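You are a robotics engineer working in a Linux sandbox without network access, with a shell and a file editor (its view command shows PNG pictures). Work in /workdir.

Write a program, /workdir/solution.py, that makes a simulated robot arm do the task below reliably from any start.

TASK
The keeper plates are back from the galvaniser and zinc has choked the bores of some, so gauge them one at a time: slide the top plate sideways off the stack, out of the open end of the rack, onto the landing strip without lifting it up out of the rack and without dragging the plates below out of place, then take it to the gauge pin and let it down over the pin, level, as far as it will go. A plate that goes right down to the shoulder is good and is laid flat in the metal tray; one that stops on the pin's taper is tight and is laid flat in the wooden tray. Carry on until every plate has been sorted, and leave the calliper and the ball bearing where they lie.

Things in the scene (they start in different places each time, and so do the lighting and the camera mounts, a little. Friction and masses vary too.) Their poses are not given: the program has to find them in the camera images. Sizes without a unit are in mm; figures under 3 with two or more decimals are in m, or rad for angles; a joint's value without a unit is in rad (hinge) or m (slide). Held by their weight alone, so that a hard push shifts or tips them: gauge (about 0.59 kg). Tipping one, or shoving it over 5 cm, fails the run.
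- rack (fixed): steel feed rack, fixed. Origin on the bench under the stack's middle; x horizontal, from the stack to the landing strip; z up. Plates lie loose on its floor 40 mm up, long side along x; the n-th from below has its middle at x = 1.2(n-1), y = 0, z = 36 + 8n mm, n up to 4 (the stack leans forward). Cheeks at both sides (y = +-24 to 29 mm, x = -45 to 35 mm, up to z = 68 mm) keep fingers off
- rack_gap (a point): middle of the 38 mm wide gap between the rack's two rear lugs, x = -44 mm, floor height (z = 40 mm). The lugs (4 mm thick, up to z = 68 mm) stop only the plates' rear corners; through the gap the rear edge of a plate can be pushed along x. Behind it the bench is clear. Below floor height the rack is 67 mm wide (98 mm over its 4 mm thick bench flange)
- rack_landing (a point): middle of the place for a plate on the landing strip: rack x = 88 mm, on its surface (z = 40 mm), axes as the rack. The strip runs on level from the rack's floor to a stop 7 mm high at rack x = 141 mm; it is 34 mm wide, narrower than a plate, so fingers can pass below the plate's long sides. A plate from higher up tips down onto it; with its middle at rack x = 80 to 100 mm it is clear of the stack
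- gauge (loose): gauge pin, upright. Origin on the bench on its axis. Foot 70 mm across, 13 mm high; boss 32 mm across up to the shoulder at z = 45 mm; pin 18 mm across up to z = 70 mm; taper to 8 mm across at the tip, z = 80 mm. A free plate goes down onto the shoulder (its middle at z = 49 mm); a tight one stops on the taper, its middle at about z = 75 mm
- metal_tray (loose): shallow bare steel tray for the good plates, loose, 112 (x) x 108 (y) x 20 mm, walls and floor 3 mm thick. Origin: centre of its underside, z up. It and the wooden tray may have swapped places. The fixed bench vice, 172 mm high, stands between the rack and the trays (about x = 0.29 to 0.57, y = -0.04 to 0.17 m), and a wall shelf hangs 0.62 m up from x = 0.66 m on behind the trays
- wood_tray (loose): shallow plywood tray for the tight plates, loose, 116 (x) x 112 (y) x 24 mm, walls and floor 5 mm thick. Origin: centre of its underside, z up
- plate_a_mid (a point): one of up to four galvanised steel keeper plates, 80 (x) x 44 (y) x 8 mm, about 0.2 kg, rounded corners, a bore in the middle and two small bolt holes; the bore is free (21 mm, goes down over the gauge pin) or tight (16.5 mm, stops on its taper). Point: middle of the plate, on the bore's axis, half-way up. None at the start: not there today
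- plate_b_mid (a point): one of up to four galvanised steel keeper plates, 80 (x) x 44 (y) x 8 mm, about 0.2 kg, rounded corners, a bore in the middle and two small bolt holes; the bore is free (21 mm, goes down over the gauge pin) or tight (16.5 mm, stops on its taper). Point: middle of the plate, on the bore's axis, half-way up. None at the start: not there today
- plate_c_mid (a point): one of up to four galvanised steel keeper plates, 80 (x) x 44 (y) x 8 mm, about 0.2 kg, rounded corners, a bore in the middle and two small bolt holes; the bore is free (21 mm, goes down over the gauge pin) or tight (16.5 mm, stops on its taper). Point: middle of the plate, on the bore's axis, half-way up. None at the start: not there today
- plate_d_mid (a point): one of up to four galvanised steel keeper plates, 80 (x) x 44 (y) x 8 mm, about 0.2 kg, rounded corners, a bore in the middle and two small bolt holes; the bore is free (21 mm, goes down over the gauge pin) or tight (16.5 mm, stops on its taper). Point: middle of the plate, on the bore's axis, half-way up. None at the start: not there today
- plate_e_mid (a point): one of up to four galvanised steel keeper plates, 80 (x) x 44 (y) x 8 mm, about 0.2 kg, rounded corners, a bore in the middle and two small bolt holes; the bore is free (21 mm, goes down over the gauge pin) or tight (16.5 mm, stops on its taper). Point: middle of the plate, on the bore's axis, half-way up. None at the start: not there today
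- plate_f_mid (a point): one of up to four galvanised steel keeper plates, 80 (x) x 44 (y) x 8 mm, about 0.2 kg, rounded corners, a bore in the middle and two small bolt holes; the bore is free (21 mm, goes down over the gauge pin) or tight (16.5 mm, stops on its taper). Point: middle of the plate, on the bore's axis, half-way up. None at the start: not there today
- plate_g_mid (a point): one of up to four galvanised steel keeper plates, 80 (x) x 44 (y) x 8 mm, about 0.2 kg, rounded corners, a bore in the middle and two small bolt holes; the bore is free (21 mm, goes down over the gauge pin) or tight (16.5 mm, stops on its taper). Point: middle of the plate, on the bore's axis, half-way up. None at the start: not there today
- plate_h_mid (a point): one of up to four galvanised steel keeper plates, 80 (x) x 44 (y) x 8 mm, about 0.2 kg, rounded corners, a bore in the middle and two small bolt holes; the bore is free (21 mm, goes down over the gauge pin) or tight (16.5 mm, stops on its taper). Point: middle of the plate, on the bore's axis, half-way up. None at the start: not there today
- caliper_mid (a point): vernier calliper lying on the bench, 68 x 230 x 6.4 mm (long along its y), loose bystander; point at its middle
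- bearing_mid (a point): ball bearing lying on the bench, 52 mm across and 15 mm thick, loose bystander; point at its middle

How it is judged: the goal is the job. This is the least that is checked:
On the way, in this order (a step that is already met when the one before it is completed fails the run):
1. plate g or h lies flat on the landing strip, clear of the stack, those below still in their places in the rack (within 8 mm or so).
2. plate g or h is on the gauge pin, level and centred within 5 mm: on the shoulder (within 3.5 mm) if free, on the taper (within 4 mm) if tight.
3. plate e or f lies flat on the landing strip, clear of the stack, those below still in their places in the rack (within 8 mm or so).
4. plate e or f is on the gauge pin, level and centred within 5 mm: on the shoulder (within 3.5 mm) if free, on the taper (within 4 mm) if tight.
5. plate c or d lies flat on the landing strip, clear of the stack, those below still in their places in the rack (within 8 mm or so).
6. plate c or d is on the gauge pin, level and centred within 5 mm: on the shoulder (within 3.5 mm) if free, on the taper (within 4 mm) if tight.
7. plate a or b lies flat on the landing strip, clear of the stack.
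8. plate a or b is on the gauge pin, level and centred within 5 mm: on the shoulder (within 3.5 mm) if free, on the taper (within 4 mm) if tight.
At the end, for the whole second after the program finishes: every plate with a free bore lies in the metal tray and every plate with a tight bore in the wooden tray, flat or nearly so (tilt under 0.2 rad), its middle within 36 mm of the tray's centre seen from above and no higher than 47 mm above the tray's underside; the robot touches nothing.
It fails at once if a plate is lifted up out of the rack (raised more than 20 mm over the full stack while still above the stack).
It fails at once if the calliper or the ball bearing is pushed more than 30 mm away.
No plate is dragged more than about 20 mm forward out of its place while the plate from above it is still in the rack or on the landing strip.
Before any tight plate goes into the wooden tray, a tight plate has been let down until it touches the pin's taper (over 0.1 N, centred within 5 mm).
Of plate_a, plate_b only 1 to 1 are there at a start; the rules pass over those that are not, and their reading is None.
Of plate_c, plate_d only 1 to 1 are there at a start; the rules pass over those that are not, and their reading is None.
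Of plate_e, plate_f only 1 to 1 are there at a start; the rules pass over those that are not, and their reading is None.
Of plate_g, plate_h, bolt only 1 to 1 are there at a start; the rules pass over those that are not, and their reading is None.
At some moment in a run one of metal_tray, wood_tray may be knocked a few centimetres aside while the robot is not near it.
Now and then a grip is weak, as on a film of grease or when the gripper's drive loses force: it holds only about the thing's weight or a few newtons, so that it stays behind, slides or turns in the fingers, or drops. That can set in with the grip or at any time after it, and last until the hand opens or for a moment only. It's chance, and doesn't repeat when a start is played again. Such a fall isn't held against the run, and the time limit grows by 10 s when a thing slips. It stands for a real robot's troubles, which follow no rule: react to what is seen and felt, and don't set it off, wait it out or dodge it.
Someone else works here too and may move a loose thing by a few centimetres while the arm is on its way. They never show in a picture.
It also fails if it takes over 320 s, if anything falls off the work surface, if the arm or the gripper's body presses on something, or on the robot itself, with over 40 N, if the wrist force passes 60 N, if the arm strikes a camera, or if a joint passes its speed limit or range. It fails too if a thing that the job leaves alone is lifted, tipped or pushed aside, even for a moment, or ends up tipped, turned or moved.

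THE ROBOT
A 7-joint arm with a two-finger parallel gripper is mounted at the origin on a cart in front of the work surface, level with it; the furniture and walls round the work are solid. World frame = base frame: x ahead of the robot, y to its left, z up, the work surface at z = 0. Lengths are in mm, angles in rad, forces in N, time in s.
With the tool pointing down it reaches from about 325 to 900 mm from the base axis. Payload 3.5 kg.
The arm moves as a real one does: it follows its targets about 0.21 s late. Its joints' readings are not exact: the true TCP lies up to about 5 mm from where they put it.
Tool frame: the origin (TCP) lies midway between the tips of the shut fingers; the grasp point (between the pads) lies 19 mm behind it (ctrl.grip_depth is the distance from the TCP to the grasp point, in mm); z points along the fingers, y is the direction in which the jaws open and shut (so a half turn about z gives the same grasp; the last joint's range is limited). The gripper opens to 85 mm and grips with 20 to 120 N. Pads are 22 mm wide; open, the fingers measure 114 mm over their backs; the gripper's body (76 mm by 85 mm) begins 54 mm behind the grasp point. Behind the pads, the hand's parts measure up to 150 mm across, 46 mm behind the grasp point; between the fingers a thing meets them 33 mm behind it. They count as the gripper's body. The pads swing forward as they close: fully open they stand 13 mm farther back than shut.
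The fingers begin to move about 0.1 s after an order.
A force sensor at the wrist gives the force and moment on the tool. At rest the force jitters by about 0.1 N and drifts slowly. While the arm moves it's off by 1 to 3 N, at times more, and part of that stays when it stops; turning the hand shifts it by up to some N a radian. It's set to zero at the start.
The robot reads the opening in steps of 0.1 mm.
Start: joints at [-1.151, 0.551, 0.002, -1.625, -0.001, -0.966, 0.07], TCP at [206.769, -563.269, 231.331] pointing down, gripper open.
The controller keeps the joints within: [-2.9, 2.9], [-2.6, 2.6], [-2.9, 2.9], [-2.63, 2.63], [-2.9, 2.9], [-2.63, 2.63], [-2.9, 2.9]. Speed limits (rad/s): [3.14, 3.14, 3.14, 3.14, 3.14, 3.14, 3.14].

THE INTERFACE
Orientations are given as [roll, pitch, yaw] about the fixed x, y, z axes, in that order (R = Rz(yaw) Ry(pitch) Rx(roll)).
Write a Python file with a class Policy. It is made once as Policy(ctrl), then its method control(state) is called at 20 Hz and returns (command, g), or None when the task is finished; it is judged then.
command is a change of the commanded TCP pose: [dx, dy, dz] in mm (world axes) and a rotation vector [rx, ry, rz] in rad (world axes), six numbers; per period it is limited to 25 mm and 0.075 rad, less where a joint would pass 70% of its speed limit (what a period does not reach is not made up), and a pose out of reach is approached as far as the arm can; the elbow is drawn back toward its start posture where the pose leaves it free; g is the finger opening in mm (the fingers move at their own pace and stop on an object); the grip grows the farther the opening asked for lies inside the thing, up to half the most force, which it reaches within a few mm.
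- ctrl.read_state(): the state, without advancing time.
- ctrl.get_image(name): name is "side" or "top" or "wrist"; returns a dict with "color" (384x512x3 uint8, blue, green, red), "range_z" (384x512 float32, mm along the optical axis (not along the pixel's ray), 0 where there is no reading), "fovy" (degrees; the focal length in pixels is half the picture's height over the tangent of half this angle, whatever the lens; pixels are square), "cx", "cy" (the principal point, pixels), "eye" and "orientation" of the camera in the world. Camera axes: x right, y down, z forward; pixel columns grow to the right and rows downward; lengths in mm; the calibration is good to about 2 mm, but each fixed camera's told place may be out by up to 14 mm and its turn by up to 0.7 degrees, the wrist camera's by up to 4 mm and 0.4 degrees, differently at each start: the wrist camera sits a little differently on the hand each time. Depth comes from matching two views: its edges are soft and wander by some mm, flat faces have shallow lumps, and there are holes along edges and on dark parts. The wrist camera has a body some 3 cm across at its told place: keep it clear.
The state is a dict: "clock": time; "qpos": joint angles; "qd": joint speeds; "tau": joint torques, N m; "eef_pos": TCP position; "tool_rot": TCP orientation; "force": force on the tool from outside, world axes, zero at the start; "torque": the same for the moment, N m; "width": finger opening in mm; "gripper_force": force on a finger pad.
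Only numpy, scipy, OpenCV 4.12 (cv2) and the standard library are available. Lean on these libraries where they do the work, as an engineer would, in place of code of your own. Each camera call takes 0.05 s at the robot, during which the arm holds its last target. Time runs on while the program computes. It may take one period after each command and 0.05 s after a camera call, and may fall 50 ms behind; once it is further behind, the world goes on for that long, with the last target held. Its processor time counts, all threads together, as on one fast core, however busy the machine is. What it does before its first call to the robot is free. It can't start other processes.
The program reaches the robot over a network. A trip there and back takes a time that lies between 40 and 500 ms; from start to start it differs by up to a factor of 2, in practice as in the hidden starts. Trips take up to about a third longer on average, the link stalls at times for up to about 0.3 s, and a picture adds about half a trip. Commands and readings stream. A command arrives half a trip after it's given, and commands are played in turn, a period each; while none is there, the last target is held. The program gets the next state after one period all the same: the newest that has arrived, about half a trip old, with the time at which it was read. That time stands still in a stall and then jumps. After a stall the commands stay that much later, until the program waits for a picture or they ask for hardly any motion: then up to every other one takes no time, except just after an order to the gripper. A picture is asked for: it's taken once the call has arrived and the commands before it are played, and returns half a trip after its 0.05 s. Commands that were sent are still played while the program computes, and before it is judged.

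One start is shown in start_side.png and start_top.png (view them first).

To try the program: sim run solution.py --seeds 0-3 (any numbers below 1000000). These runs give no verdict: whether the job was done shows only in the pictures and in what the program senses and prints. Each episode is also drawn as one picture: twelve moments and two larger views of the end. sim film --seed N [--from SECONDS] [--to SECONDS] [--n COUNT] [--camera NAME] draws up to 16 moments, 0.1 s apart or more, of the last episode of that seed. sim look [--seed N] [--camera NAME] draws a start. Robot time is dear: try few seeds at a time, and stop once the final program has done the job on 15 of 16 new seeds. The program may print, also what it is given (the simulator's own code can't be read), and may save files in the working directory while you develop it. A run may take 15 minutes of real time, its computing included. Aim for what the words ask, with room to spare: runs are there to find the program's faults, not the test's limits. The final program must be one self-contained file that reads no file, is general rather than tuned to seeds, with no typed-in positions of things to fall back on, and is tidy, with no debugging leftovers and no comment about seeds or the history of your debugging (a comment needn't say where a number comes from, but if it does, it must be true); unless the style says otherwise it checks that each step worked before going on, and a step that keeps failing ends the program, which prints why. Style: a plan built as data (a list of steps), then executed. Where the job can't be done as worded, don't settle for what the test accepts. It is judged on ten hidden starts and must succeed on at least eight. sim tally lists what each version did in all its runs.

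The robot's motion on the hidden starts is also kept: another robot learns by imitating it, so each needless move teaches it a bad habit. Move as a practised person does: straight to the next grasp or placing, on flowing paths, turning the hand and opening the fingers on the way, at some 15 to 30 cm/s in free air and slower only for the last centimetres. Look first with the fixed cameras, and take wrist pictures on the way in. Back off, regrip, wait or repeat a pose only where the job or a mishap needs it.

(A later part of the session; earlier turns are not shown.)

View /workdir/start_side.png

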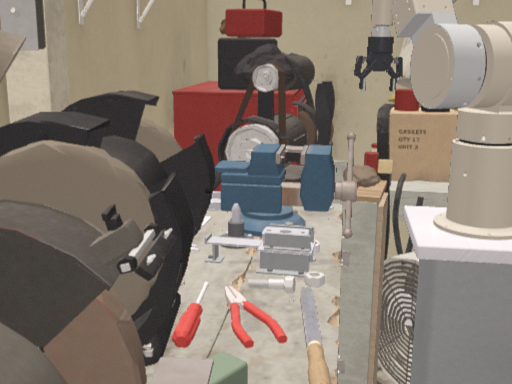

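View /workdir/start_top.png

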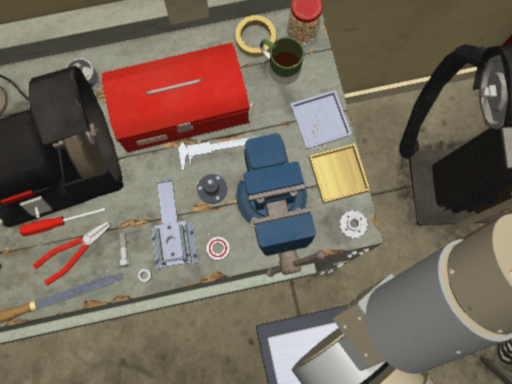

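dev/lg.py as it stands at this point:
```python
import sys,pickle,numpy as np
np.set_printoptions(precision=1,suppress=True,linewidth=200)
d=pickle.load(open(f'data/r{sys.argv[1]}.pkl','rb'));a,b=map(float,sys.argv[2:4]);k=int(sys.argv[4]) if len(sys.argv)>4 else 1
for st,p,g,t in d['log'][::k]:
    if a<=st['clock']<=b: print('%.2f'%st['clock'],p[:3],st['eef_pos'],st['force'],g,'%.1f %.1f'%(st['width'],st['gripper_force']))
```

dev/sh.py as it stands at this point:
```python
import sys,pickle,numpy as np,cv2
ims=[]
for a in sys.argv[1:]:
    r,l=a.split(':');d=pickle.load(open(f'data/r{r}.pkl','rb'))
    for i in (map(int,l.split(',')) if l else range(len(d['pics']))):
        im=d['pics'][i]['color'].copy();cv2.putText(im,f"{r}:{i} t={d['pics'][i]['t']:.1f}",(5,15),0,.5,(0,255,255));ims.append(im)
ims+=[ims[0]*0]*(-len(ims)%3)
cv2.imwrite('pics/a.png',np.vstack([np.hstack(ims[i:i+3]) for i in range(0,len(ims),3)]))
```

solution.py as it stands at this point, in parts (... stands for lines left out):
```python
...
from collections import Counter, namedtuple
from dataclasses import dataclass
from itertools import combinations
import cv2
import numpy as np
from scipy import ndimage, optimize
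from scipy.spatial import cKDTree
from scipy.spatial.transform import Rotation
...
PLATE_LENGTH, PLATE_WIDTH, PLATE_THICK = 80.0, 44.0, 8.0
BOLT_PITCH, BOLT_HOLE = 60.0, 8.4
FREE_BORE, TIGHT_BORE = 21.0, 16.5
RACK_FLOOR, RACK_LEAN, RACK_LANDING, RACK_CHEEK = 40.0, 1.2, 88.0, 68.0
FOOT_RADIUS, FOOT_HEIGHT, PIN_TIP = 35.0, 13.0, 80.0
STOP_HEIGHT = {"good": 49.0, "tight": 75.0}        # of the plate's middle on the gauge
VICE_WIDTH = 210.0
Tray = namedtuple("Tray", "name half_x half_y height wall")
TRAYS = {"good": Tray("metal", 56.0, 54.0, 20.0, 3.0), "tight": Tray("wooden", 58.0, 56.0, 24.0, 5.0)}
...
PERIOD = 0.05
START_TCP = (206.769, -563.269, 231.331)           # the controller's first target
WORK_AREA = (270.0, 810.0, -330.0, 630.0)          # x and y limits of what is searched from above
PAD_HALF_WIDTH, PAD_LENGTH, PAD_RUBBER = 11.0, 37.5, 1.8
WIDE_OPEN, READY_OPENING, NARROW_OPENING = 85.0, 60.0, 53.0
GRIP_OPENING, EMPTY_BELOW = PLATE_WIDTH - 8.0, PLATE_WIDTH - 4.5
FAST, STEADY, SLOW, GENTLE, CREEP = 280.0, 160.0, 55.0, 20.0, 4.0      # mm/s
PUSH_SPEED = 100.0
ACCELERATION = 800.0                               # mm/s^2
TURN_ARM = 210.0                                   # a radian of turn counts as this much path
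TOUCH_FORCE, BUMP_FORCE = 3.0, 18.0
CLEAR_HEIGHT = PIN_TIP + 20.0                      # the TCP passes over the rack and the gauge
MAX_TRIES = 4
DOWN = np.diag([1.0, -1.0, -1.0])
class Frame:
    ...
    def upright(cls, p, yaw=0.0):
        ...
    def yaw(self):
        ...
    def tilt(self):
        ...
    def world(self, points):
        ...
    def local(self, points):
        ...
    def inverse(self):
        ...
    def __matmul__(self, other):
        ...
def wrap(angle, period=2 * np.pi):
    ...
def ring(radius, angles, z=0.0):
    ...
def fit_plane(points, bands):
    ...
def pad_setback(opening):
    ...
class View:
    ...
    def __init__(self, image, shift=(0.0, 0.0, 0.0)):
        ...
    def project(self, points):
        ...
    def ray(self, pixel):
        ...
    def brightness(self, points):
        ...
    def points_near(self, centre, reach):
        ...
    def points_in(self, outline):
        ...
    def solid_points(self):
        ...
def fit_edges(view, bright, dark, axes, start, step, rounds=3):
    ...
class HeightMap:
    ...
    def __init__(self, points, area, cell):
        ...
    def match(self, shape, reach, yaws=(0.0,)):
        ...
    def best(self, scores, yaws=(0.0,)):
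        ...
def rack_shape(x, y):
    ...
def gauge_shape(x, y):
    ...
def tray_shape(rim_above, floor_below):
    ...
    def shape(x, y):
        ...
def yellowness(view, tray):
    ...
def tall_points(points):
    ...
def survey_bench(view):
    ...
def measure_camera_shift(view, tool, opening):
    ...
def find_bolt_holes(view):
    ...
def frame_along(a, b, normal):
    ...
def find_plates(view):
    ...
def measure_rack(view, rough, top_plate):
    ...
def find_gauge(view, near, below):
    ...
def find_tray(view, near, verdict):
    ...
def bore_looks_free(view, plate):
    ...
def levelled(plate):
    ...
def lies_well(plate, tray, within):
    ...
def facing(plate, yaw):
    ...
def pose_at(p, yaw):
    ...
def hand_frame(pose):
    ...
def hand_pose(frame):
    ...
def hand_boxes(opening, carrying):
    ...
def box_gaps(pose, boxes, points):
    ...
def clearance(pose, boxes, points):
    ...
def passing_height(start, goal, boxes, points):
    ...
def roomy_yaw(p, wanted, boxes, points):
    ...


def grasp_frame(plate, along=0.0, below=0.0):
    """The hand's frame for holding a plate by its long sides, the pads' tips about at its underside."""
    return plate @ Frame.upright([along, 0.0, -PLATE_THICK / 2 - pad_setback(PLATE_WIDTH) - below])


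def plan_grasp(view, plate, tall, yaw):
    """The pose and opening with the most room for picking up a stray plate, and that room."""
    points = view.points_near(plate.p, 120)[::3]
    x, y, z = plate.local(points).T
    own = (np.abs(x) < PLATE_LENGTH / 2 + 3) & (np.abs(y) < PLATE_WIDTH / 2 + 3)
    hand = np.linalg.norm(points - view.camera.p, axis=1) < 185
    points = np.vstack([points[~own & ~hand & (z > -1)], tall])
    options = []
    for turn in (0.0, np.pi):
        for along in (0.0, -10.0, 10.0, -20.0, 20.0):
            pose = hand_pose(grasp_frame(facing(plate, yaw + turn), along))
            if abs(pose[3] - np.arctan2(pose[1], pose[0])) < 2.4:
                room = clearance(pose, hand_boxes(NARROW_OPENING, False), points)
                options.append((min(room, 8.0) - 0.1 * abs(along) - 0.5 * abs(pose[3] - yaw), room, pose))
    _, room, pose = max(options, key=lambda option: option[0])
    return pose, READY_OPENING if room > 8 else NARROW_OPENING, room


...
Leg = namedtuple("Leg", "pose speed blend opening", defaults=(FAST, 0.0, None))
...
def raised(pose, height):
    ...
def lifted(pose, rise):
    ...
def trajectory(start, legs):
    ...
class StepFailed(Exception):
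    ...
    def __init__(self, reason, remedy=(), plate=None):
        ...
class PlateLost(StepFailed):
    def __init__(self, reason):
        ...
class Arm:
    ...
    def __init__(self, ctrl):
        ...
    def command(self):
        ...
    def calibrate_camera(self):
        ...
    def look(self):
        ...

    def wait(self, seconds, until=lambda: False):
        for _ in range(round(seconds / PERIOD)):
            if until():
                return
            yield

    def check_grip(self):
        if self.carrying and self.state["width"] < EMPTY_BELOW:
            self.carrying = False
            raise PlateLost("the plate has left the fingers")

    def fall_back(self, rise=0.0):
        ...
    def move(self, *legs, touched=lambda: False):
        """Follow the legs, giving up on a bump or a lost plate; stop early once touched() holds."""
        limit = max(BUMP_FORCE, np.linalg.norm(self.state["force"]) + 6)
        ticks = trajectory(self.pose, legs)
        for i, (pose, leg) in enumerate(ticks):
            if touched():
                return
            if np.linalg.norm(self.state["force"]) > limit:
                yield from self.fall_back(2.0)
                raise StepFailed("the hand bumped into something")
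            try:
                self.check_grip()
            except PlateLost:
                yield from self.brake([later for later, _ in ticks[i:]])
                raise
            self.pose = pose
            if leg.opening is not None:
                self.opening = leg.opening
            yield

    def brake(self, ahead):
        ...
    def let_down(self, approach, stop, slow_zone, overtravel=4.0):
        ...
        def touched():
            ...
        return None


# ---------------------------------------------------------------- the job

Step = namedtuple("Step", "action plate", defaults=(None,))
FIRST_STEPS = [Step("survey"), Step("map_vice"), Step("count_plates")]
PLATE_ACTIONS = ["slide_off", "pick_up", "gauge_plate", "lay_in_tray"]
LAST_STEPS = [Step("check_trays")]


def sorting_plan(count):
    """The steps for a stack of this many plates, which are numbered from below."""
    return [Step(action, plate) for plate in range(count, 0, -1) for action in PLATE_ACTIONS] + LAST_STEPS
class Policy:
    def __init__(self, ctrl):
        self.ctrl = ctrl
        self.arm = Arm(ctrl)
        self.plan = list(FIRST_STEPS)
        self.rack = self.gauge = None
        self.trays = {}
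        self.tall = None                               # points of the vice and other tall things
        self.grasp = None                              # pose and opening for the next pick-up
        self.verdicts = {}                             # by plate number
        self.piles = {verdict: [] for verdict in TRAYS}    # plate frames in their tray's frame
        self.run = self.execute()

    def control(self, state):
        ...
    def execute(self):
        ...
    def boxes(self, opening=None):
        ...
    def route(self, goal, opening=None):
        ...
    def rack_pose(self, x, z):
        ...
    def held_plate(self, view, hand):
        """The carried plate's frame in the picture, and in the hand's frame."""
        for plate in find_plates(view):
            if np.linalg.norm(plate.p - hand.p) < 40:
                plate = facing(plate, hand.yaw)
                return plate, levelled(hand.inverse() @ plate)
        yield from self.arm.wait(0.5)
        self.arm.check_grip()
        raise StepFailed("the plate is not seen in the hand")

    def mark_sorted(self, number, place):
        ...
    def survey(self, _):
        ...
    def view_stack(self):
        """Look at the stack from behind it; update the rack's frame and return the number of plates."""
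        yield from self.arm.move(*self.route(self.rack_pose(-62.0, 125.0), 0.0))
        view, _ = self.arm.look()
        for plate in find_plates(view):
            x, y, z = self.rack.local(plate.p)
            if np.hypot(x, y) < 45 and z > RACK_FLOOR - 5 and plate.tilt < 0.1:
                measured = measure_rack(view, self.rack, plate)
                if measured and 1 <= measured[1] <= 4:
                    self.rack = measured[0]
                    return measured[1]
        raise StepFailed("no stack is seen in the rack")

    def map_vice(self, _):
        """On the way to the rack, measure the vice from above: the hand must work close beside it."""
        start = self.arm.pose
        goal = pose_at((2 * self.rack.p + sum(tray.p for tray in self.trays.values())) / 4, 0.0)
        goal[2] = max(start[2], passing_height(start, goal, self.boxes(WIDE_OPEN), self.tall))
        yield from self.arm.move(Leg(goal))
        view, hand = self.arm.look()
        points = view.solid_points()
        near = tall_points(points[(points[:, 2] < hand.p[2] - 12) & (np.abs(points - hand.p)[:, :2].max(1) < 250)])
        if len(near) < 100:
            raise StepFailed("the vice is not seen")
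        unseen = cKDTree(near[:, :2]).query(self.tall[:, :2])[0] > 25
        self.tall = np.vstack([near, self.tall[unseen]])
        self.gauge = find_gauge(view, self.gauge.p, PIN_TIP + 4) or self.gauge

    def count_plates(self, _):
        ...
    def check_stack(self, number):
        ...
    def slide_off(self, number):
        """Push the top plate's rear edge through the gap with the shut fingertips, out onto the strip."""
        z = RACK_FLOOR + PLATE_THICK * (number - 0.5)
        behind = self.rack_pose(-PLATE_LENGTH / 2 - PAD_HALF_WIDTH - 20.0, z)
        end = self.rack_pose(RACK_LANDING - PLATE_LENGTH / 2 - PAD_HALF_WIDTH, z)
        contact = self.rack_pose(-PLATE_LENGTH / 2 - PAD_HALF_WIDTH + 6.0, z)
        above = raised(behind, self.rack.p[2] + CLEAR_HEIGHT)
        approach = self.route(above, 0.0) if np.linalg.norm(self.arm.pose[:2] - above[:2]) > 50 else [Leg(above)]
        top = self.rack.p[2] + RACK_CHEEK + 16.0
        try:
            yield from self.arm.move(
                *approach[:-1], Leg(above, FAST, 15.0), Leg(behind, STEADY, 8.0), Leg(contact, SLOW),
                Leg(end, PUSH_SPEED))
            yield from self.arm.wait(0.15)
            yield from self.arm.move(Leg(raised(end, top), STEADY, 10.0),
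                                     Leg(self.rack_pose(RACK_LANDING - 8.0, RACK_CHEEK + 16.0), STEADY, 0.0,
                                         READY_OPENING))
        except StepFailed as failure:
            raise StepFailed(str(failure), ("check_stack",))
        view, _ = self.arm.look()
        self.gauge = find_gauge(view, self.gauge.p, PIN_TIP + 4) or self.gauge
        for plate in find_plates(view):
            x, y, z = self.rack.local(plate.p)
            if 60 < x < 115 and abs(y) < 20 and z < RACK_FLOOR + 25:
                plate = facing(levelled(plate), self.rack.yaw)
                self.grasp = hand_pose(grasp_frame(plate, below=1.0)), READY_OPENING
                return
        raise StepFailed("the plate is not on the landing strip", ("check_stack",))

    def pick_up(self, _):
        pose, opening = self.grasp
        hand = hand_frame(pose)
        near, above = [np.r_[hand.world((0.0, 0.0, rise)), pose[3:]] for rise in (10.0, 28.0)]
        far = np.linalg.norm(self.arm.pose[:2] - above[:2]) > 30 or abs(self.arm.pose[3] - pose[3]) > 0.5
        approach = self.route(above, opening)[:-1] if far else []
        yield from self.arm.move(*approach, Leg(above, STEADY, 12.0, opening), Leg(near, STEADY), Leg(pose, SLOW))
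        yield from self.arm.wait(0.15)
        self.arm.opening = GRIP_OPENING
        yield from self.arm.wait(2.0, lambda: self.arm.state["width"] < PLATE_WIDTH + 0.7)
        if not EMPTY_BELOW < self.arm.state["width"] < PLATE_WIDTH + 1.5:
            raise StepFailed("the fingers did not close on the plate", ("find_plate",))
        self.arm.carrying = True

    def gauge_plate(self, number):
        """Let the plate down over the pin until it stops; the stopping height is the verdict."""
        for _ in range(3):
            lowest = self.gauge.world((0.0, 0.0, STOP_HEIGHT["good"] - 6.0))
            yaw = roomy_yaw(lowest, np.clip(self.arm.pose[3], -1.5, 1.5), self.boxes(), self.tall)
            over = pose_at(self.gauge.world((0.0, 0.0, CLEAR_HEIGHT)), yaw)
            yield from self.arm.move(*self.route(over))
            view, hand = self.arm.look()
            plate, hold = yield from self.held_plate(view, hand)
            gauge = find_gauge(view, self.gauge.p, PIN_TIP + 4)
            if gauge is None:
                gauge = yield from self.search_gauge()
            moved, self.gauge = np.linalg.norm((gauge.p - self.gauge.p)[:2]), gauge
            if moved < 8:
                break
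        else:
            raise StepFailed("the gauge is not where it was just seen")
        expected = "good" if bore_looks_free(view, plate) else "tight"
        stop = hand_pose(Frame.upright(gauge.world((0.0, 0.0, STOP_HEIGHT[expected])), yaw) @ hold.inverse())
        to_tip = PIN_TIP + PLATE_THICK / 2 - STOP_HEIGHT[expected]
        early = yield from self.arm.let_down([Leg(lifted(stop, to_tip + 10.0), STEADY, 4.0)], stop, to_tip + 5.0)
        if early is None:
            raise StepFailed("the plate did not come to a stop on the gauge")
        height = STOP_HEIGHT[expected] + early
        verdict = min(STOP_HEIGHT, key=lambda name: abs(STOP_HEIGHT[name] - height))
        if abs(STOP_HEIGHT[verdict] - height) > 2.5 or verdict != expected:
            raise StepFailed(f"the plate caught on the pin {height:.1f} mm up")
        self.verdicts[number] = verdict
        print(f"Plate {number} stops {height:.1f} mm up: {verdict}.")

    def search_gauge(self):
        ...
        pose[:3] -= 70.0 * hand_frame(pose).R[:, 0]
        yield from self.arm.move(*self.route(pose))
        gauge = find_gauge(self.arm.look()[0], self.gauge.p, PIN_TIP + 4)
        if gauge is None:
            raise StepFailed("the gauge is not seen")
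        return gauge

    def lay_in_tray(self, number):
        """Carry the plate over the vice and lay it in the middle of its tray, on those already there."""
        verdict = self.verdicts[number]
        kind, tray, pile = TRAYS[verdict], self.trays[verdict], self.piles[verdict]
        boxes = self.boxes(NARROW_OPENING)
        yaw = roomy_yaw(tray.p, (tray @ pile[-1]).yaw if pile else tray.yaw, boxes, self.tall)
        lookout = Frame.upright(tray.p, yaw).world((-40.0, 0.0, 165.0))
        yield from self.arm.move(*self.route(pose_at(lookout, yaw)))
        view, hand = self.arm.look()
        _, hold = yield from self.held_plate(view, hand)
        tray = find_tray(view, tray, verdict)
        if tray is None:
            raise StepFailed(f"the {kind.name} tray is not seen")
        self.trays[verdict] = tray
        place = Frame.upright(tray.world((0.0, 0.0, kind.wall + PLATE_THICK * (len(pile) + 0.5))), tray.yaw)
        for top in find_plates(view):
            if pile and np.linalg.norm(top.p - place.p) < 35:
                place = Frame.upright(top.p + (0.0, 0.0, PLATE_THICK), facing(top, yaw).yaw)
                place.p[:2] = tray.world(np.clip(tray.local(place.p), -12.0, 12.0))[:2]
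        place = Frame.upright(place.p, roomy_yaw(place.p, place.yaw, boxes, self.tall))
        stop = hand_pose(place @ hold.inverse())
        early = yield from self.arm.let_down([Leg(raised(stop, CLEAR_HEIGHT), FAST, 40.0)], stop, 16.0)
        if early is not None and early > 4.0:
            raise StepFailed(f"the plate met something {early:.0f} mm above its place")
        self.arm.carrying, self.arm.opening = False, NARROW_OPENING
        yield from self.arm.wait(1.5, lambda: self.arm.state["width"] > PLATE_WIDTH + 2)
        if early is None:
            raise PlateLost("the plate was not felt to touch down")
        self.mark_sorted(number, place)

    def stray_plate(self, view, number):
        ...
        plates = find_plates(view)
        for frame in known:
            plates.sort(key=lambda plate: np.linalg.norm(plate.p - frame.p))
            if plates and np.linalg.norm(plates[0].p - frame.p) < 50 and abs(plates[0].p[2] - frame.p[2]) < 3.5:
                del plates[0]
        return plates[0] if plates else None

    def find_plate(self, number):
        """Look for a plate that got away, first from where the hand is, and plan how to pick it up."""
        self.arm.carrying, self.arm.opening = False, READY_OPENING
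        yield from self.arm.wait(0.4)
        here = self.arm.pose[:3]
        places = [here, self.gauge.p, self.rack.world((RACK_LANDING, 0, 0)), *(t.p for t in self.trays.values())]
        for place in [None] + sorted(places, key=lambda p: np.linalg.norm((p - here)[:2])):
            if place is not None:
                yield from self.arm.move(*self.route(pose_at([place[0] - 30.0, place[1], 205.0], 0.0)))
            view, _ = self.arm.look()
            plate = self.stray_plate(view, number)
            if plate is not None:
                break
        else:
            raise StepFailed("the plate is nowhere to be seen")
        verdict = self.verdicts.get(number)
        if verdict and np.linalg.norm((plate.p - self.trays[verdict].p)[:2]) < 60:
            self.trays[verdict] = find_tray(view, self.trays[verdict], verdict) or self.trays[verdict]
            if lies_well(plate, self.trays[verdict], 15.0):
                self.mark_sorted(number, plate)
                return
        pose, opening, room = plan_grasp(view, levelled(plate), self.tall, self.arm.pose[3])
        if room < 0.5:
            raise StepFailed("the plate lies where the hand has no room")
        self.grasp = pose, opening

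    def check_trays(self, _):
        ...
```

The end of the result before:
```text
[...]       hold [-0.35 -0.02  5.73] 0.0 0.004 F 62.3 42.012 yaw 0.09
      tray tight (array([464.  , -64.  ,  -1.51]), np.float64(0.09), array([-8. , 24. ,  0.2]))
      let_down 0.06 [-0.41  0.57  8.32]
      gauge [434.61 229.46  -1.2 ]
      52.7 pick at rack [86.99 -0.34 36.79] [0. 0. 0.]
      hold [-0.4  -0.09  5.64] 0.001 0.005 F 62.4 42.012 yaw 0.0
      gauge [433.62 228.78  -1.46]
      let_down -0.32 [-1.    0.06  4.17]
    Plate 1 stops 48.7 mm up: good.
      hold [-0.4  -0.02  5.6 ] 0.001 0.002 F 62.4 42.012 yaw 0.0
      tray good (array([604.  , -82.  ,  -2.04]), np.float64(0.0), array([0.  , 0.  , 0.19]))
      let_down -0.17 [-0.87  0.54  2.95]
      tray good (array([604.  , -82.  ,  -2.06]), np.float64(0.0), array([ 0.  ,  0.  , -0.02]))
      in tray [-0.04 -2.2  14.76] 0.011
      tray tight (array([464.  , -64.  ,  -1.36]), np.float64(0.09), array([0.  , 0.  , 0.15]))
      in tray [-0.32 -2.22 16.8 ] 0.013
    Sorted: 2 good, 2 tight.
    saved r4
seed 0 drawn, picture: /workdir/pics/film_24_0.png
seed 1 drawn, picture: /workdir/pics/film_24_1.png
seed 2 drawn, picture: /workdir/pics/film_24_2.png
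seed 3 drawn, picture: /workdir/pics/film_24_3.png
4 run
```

```bash
cd /workdir; python3 dev/lg.py 7 40.1 42.1; python3 dev/lg.py 5 9.3 10.2; python3 dev/sh.py 7:10,11,12,13,14,15
python3 - <<'E'
import pickle
from solution import *
np.set_printoptions(precision=1,suppress=True,linewidth=200)
for r in (4,5,6,7):
    d=pickle.load(open(f'data/r{r}.pkl','rb'));M=Frame(*d['mount']);print(r)
    for i in range(2,10):
        v=View(d['pics'][i],d['shift']);h=v.camera@M.inverse()@Frame(np.zeros(3),DOWN)
        P=v.xyz[v.valid][::11];P=P[abs(P[:,2])<10];c,s=fit_plane(P,(6,3,1.5,1.2))
        print('  ',i,h.R.T@np.array([-c[0],-c[1],1])*1000-h.R[2]*1000,round(s,2),round(h.yaw,1),[( (h.R.T@p.R[:,2]-h.R[2])[:2]*1000) for p in find_plates(v)])
E
```

View /workdir/pics/a.png

```text
40.14 [459.3 310.7  37.7] [459.2 312.   67.8] [ 0.8 -0.7  0.2] 60.0 60.0 0.0
40.19 [459.3 310.7  36.5] [459.  311.3  61.1] [ 0.1 -0.2 -0.2] 60.0 60.0 0.0
40.23 [459.3 310.7  36.5] [458.6 310.7  55.8] [ 0.2  0.2 -0.4] 60.0 60.0 0.0
40.28 [459.3 310.7  36.5] [458.4 310.2  50.6] [ 0.1  0.1 -1.1] 60.0 60.0 0.0
40.34 [459.3 310.7  36.5] [458.6 310.1  46.2] [-0.1 -0.  -0.7] 60.0 60.0 0.0
40.38 [459.3 310.7  36.5] [458.9 310.2  43.8] [ 0.5  0.3 -0.7] 36.0 60.0 0.0
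40.43 [459.3 310.7  36.5] [459.1 310.4  41.3] [ 0.2  0.6 -0.1] 36.0 60.0 0.0
40.48 [459.3 310.7  36.5] [459.1 310.5  39.5] [-0.9 -0.  -0.3] 36.0 60.0 0.0
40.54 [459.3 310.7  36.5] [459.1 310.5  38.2] [-0.4  0.1 -0.4] 36.0 60.0 0.0
40.59 [459.3 310.7  36.5] [459.3 310.6  37.7] [-0.1  0.2 -0.5] 36.0 60.0 0.0
40.64 [459.3 310.7  36.5] [459.4 310.8  37.5] [-0.3  0.4 -0.2] 36.0 55.3 0.0
40.69 [459.3 310.7  36.5] [459.5 310.9  37.4] [-0.2  0.4 -0.2] 36.0 48.1 0.0
40.74 [459.3 310.7  37.9] [459.7 310.9  37.8] [-4.6 -3.3  2.7] 36.0 41.8 61.9
40.79 [460.2 311.4  39.7] [460.2 311.4  37.7] [-0.5  2.4 21.2] 36.0 41.8 63.4
40.84 [460.2 311.4  41. ] [460.2 311.4  37.8] [-0.4  2.1  7.3] 36.0 41.8 61.8
40.89 [460.2 311.4  43.5] [460.2 311.4  37.6] [0.8 0.6 5.5] 36.0 41.8 62.3
40.94 [460.2 311.4  48.2] [460.2 311.4  37.5] [0.  1.4 4.6] 36.0 41.8 62.8
40.99 [460.2 311.4  54.8] [459.5 311.   37.1] [-0.2  0.3  1.7] 36.0 43.3 19.8
41.04 [460.2 311.4  63.3] [459.4 311.   37.1] [ 0.4  0.6 -1.5] 36.0 43.5 14.4
41.09 [460.2 311.4  73.3] [458.7 310.5  37.5] [-0.2  0.  -1.8] 36.0 43.5 14.0
41.14 [460.5 310.8  82.1] [458.6 310.5  38.6] [-0.   0.  -1.7] 36.0 43.5 13.0
41.19 [461.3 309.2  88.8] [458.7 310.7  40.6] [-0.5 -0.1 -1.2] 36.0 43.5 10.3
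41.24 [462.6 306.8  93.8] [458.7 310.8  44. ] [-0.2 -1.3  0.2] 36.0 42.6 0.0
41.29 [464. 304.  97.] [459.  310.8  49.1] [-0.1 -0.4 -1.1] 36.0 36.5 0.0
41.34 [465.6 301.   98.8] [459.2 310.9  55.8] [ 0.1  0.2 -0.7] 36.0 36.0 0.0
41.39 [466.9 298.4 100. ] [459.8 311.1  64. ] [-0.7  0.  -0.7] 36.0 36.0 0.0
41.44 [468.2 296.1 100.4] [460.7 311.3  72.7] [ 0.  -0.2 -0.4] 36.0 36.0 0.0
41.49 [468.9 294.6 100.6] [461.5 311.2  80.7] [-0.4  0.6 -0. ] 36.0 36.0 0.0
41.54 [469.2 294.1 100.7] [462.7 309.7  87.3] [ 0.8 -0.8  0.9] 36.0 36.0 0.0
41.59 [469.2 294.1 100.7] [464.  306.9  92.3] [ 0.4 -0.1  0.2] 60.0 36.0 0.0
41.64 [469.2 294.1 100.7] [465.4 304.2  95.6] [ 0.3 -0.2  0.1] 60.0 36.0 0.0
41.69 [469.2 294.1 100.7] [466.8 301.9  97.8] [ 0.4 -0.   0.4] 60.0 36.0 0.0
41.74 [469.2 294.1 100.7] [467.7 299.4  98.9] [-0.4  0.5 -0.1] 60.0 36.0 0.0
41.79 [469.2 294.1 100.7] [468.3 297.1  99.3] [ 0.1  0.2 -1. ] 60.0 36.0 0.0
41.84 [469.2 294.1 100.7] [468.6 295.4  99.6] [-0.1 -0.1 -0.6] 60.0 40.7 0.0
41.89 [469.2 294.1 100.7] [468.8 294.6  99.7] [-0.3 -0.  -0.1] 60.0 48.0 0.0
41.94 [469.2 294.1 100.7] [468.9 294.3  99.8] [-0.2  0.4 -0.2] 60.0 55.4 0.0
41.99 [469.2 294.1 100.7] [468.9 294.2  99.9] [-0.2  0.6  0. ] 60.0 59.8 0.0
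9.30 [470.7 308.5  34.5] [469.7 308.3  46.9] [-1.  -0.4 -0.9] 60.0 60.0 0.0
9.35 [470.7 308.5  34.5] [470.2 308.   43.5] [-0.2 -0.1 -0.7] 60.0 60.0 0.0
9.39 [470.7 308.5  34.5] [470.6 307.8  41.2] [-1.3 -0.3 -0.1] 36.0 60.0 0.0
9.44 [470.7 308.5  34.5] [470.8 307.8  38.9] [-1.2 -0.   0.2] 36.0 60.0 0.0
9.45 [470.7 308.5  34.5] [470.8 307.8  38.5] [-0.9 -0.2 -0.1] 36.0 60.0 0.0
9.55 [470.7 308.5  34.5] [470.7 308.1  35.9] [-0.7 -0.3 -0.5] 36.0 60.0 0.0
9.59 [470.7 308.5  34.5] [470.7 308.2  35.5] [-0.7 -0.3 -0. ] 36.0 60.0 0.0
9.65 [470.7 308.5  34.5] [470.6 308.2  35.2] [-0.9 -0.7 -0.1] 36.0 54.1 0.0
9.70 [470.7 308.5  34.5] [470.5 308.2  35.1] [-0.9 -0.6 -0.1] 36.0 46.9 0.0
9.75 [470.7 308.5  35.8] [471.2 308.7  35.7] [ 0. -0. -1.] 36.0 42.0 63.3
9.80 [471.3 308.8  37.4] [471.3 308.8  35.4] [-2.2  2.  26.1] 36.0 42.0 66.3
9.85 [471.3 308.8  38.7] [471.4 308.9  35.5] [-0.3  0.3  2.4] 36.0 42.0 63.6
9.90 [471.3 308.8  41.1] [471.4 308.9  35.5] [-1.5  0.2  7.4] 36.0 42.0 64.2
9.95 [471.3 308.8  45.7] [471.4 308.9  35.5] [-1.4  0.   7.7] 36.0 42.0 64.1
10.00 [471.3 308.8  52.2] [471.4 308.9  35.5] [-1.  -0.   5.1] 36.0 42.0 64.0
10.05 [471.3 308.8  60.5] [471.4 308.9  35.5] [-0.1  0.1  2. ] 36.0 42.0 63.7
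10.09 [471.3 308.8  70.5] [471.  308.7  35.5] [-0.2  0.1 -1.3] 36.0 42.0 63.3
10.15 [471.5 308.3  79.5] [470.  308.1  36. ] [-0.9  0.1 -2.9] 36.0 42.0 63.2
10.20 [472.5 306.5  86.5] [469.8 308.   37.5] [-1.1  0.  -3.4] 36.0 42.0 63.2
4
   2 [ 2.8  5.2 -0. ] 0.45 -0.0 [array([2.7, 6.1])]
   3 [4.3 0.8 0. ] 0.7 -0.1 [array([1.5, 0. ])]
   4 [ 1.9  1.8 -0. ] 0.8 -0.0 [array([3.5, 4. ])]
   5 [2.5 2.3 0. ] 0.81 0.0 [array([2.3, 5.8])]
   6 [ 8.9  5.5 -0. ] 0.57 -0.0 [array([1.7, 3. ])]
   7 [ 1.6  2.3 -0. ] 0.8 0.0 [array([2.8, 5.2])]
   8 [2.2 2.1 0. ] 0.82 -0.0 [array([2.9, 3.6])]
   9 [ 8.9 34.8  0. ] 0.37 0.1 [array([-0.6,  4.8])]
5
   2 [ 4.   2.4 -0. ] 0.47 -0.0 [array([3.9, 3.8])]
   3 [ 2.8 -1.3  0. ] 0.72 -0.1 [array([-0.4,  2.3])]
   4 [ 1.  -0.6 -0. ] 0.79 -0.1 [array([ 3.5, -2.1])]
   5 [ 2.4  0.5 -0. ] 0.72 -0.1 [array([1.1, 2. ])]
   6 [ 6.4  2.7 -0. ] 0.58 -0.1 [array([-0. ,  1.1])]
   7 [ 0.6 -0.2 -0. ] 0.79 -0.1 [array([0.8, 3.1]), array([4.3, 7. ])]
   8 [1.9 0.6 0. ] 0.72 -0.1 [array([0.5, 0.1])]
   9 [ 0.3 11.8  0. ] 0.31 -0.1 [array([-4.4, -0.8])]
6
   2 [ 4.5  6.1 -0. ] 0.49 -0.0 [array([4.6, 5.1])]
   3 [3.6 2.6 0. ] 0.7 0.1 [array([1.1, 5.1])]
   4 [ 2.2  3.5 -0. ] 0.76 0.1 [array([1.3, 6.8])]
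   5 [ 6.1  1.3 -0. ] 0.71 0.7 [array([7.1, 2.7]), array([0.9, 7.6])]
   6 [10.5  6.9  0. ] 0.56 0.0 [array([2.3, 6.2])]
   7 [ 2.1  4.1 -0. ] 0.75 0.1 [array([2.1, 5.4])]
   8 [ 6.4  1.6 -0. ] 0.7 0.7 [array([8.1, 4.3]), array([0.8, 6.1])]
   9 [-1.8 28.9  0. ] 0.4 0.0 [array([1.6, 5. ])]
7
   2 [ 2.5 10.  -0. ] 0.52 -0.0 [array([1.3, 6.9])]
   3 [1.1 7.7 0. ] 0.72 -0.1 [array([-2.7,  5.2])]
   4 [-0.5  8.5 -0. ] 0.81 -0.1 [array([-1.7,  9.7])]
   5 [3.1 8.9 0. ] 0.74 0.2 [array([-4.6, 10.6])]
   6 [ 5.6 11.2  0. ] 0.6 -0.1 [array([-2. , 11.1])]
   7 [-0.6  9.  -0. ] 0.81 -0.1 [array([-2.4, 10.3])]
   8 [3.4 9.1 0. ] 0.74 0.2 [array([-3.1,  9.3])]
   9 [-1.3 26.1  0. ] 0.31 -0.0 [array([-2.6,  9.8])]
```

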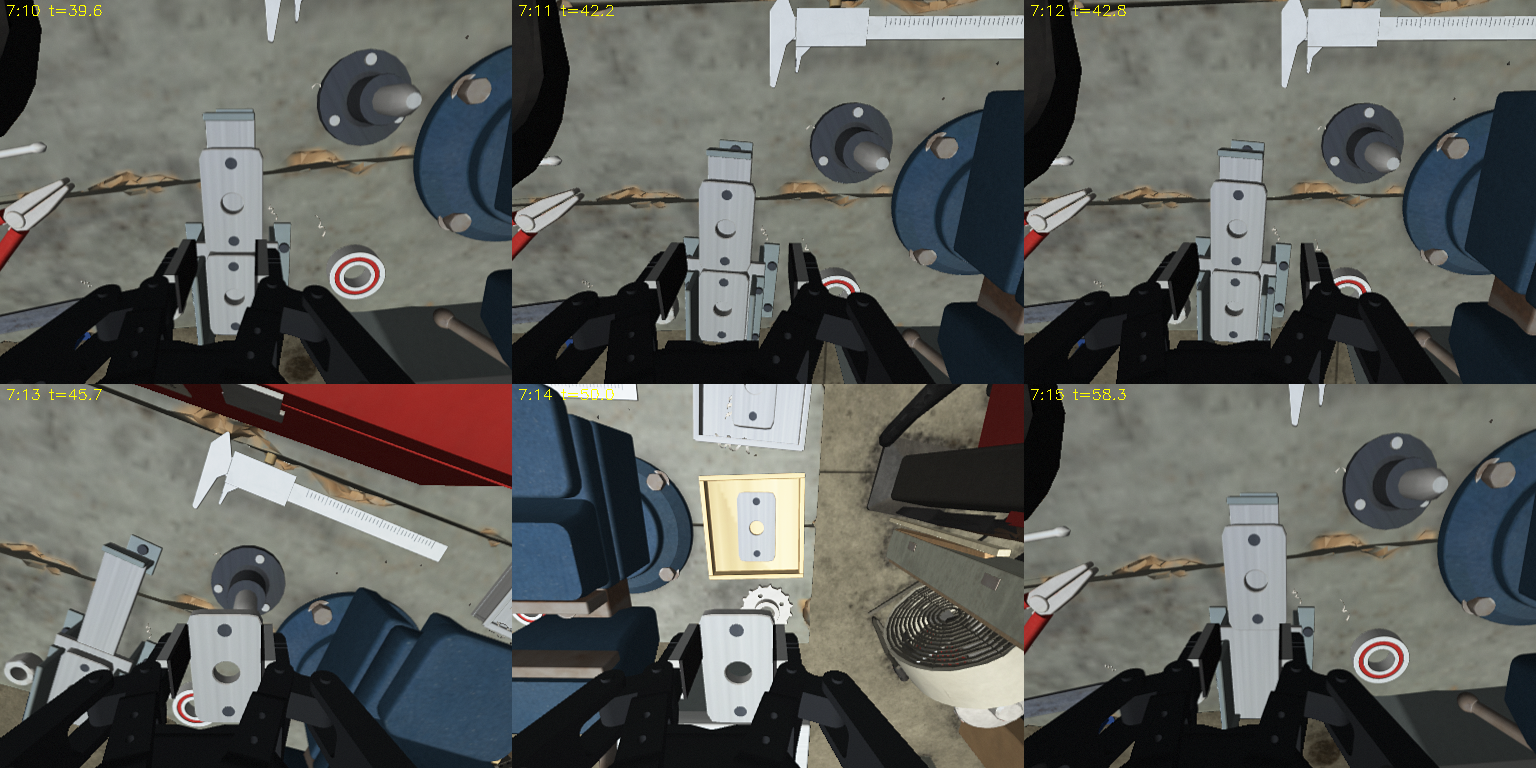

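```bash
cd /workdir; python3 - <<'E'
s=open('solution.py').read()
def R(a,b):
    global s
    assert s.count(a)==1,a
    s=s.replace(a,b)
def RB(a,b,new):
    global s
    i=s.index(a);j=s.index(b,i);s=s[:i]+new+s[j:]
RB("def plan_grasp(","    options = []",'''def plan_grasp(view, hand, plate, tall):
    """The pose and opening with the most room for picking up a stray plate, and that room."""
    points, yaw = view.solid_points(), hand.yaw
    points = points[np.abs(points[:, :2] - plate.p[:2]).max(1) < 120][::3]
    x, y, z = plate.local(points).T
    on_plate = (np.abs(x) < PLATE_LENGTH / 2 + 3) & (np.abs(y) < PLATE_WIDTH / 2 + 3)
    on_hand = (np.abs(hand.local(points) - (0, 0, 90)) < (45, 80, 105)).all(1)
    points = np.vstack([points[~on_plate & ~on_hand & (z > -1)], tall])
''')
R('''        yield from self.arm.wait(0.15)
        self.arm.opening = GRIP_OPENING
        yield from self.arm.wait(2.0, lambda: self.arm.state["width"] < PLATE_WIDTH + 0.7)
''','''        yield from self.arm.wait(0.1)
        for self.arm.opening in (*(PLATE_WIDTH + np.array([2.0, 2.0, 0.5, -1.0, -3.0])), GRIP_OPENING):
            yield                                      # ease the pads onto the plate
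        yield from self.arm.wait(2.0, lambda: self.arm.state["width"] < PLATE_WIDTH - 0.3)
''')
R('''        for i, (pose, leg) in enumerate(ticks):
            if touched():
                return
            if np.linalg.norm(self.state["force"]) > limit:
''','''        force = 0.0
        for i, (pose, leg) in enumerate(ticks):
            if touched():
                return
            before, force = force, np.linalg.norm(self.state["force"])
            if min(before, force) > limit:
''')
R('''                plate = facing(levelled(plate), self.rack.yaw)
''','''                if plate.tilt < 0.02:
                    self.vertical = hand.R.T @ plate.R[:, 2]
                plate = facing(levelled(plate), self.rack.yaw)
''')
R('''        view, _ = self.arm.look()
        self.gauge = find_gauge''','''        view, hand = self.arm.look()
        self.gauge = find_gauge''')
R('''        self.grasp = None ''','''        self.vertical = np.array([0.0, 0.0, 1.0])      # as the wrist camera sees it, in the hand's frame
        self.grasp = None ''')
R('''        stop = hand_pose(Frame.upright(gauge.world((0.0, 0.0, STOP_HEIGHT[expected])), yaw) @ hold.inverse())
''','''        axis = gauge.p + hand.R @ self.vertical * (plate.p[2] - gauge.p[2])     # the pin's, level with the plate
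        stop = hand_pose(Frame.upright([*axis[:2], gauge.p[2] + STOP_HEIGHT[expected]], yaw) @ hold.inverse())
''')
RB("        self.arm.carrying, self.arm.opening = False, READY_OPENING","        verdict = self.verdicts.get",'''        self.arm.carrying, self.arm.opening = False, NARROW_OPENING
        yield from self.arm.wait(0.3)
        here = self.arm.pose
        yield from self.arm.move(Leg(raised(here, max(here[2], CLEAR_HEIGHT, self.grasp[0][2] + 55.0))))
        places = [here[:3], self.gauge.p, self.rack.world((RACK_LANDING, 0, 0)), *(t.p for t in self.trays.values())]
        places.sort(key=lambda p: np.linalg.norm((p - here[:3])[:2]))
        view, hand = self.arm.look()
        plate = self.stray_plate(view, number)
        while plate is None and places:
            view, hand = yield from self.look_down_on(places.pop(0), 205.0)
            plate = self.stray_plate(view, number)
        if plate is not None and np.linalg.norm(hand.local(plate.p)[:2] - (25.0, 0.0)) > 45:
            view, hand = yield from self.look_down_on(plate.p, plate.p[2] + 60.0)
            plate = self.stray_plate(view, number)
        if plate is None:
            raise StepFailed("the plate is nowhere to be seen")
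''')
R("plan_grasp(view, levelled(plate), self.tall, self.arm.pose[3])","plan_grasp(view, hand, levelled(plate), self.tall)")
R('''    def find_plate(self''','''    def look_down_on(self, place, height):
        """Take a wrist picture of a place, from this height or as near to it as there is room."""
        goal = pose_at([place[0] - 35.0, place[1], height], 0.0)
        goal[2] = max(height, passing_height(goal, goal, self.boxes(READY_OPENING), self.tall))
        yield from self.arm.move(*self.route(goal, READY_OPENING))
        return self.arm.look()

    def put_down(self, _):
        """Set a plate that hangs badly in the fingers down on the landing strip."""
        stop = hand_pose(grasp_frame(self.rack @ Frame.upright([RACK_LANDING + 4, 0, RACK_FLOOR + PLATE_THICK / 2])))
        yield from self.arm.move(*self.route(lifted(stop, 90.0)))
        yield from self.arm.let_down([], stop, 50.0)
        yield from self.arm.release()

    def find_plate(self''')
R('''        self.arm.carrying, self.arm.opening = False, NARROW_OPENING
        yield from self.arm.wait(1.5, lambda: self.arm.state["width"] > PLATE_WIDTH + 2)
''','''        yield from self.arm.release()
''')
R('''    def check_grip(self):''','''    def release(self):
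        self.carrying, self.opening = False, NARROW_OPENING
        yield from self.wait(1.5, lambda: self.state["width"] > PLATE_WIDTH + 2)

    def check_grip(self):''')
R('''        self.arm.carrying, self.arm.opening = False, NARROW_OPENING
        yield from self.arm.wait(0.3)
''','''        yield from self.arm.release()
''')
R('''            if np.linalg.norm(plate.p - hand.p) < 40:
                plate = facing(plate, hand.yaw)
                return plate, levelled(hand.inverse() @ plate)
''','''            plate = facing(plate, hand.yaw)
            hold = hand.inverse() @ plate
            if np.linalg.norm(hold.p) < 32 and hold.tilt < 0.3:
                return plate, levelled(hold)
''')
R('''raise StepFailed("the plate is not seen in the hand")''','''raise StepFailed("the plate hangs badly in the hand", ("put_down", "find_plate", "pick_up"))''')
open('solution.py','w').write(s)
E
cat > dev/drop.py <<'E'
# forced drops: (action, plate) -> condition on the target pose
_P2=Policy
class Policy(_P2):
    def __init__(s,c):
        super().__init__(c); s.todo=dict(DROPS); s.n=0; s.cur=None
        for a in ('gauge_plate','lay_in_tray'):
            def w(n,a=a,f=getattr(s,a)):
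                s.cur=(a,n)
                try: yield from f(n)
                finally: s.cur=None
            setattr(s,a,w)
    def control(s,st):
        r=super().control(st)
        if r is None: return r
        if s.cur in s.todo and s.todo[s.cur](s.arm.pose,s):
            del s.todo[s.cur]; s.n=3; print('  ## drop',s.cur,round(st['clock'],1),s.arm.pose[:3])
        if s.n: s.n-=1; return r[0],47.
        return r
E
cat > dev/drop.sh <<'E'
cd /workdir; (cat solution.py dev/hook.py; echo "DROPS=$2"; cat dev/drop.py) > dev/run.py; sim run dev/run.py --seeds $1 | grep -v -e '^ *gauge ' -e let_down
E
bash dev/drop.sh 6-7 "{('gauge_plate',4):lambda p,s:p[1]<265,('lay_in_tray',4):lambda p,s:p[2]>120,('gauge_plate',3):lambda p,s:p[1]<230 and p[2]<92,('lay_in_tray',3):lambda p,s:p[1]<-50 and p[2]<110,('lay_in_tray',2):lambda p,s:p[1]<-20,('lay_in_tray',1):lambda p,s:p[1]<110}"
```

```text
seed 6: ran (15.02 s, 0.26 s of it while the program computed)
  peaks (forces smoothed over 0.04 s; joint_speed as a share of its limit): {'wrist_N': 8.2, 'joint_speed': 0.21}
  printed:
    4 plates in the rack.
      8.5 pick at rack [86.   -2.6  37.16] [0. 0. 0.]
      ## drop ('gauge_plate', 4) 10.5 [506.19 262.58 100.  ]
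    11.3 s, gauge_plate (plate 4): the plate has left the fingers.
    12.6 s, find_plate (plate 4): the plate lies where the hand has no room.
    12.6 s, find_plate (plate 4): the plate lies where the hand has no room.
    12.6 s, find_plate (plate 4): the plate lies where the hand has no room.
    Giving up: find_plate (plate 4) failed 4 times; last, the plate lies where the hand has no room.
    saved r8
seed 7: ran (17.92 s, 0.32 s of it while the program computed)
  peaks (forces smoothed over 0.04 s; joint_speed as a share of its limit): {'wrist_N': 7.01, 'joint_speed': 0.2}
  printed:
    4 plates in the rack.
      8.2 pick at rack [90.04 -1.63 37.24] [-0.  0.  0.]
    10.2 s, gauge_plate (plate 4): the plate has left the fingers.
      10.4 pick at rack [88.13 -3.   38.09] [0. 0. 0.]
      ## drop ('gauge_plate', 4) 13.1 [471.26 260.91 100.  ]
    14.4 s, gauge_plate (plate 4): the plate has left the fingers.
    15.8 s, find_plate (plate 4): the plate lies where the hand has no room.
    15.8 s, find_plate (plate 4): the plate lies where the hand has no room.
    15.8 s, find_plate (plate 4): the plate lies where the hand has no room.
    Giving up: find_plate (plate 4) failed 4 times; last, the plate lies where the hand has no room.
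    saved r9
seed 6 drawn, picture: /workdir/pics/film_26_6.png
seed 7 drawn, picture: /workdir/pics/film_26_7.png
2 run
```

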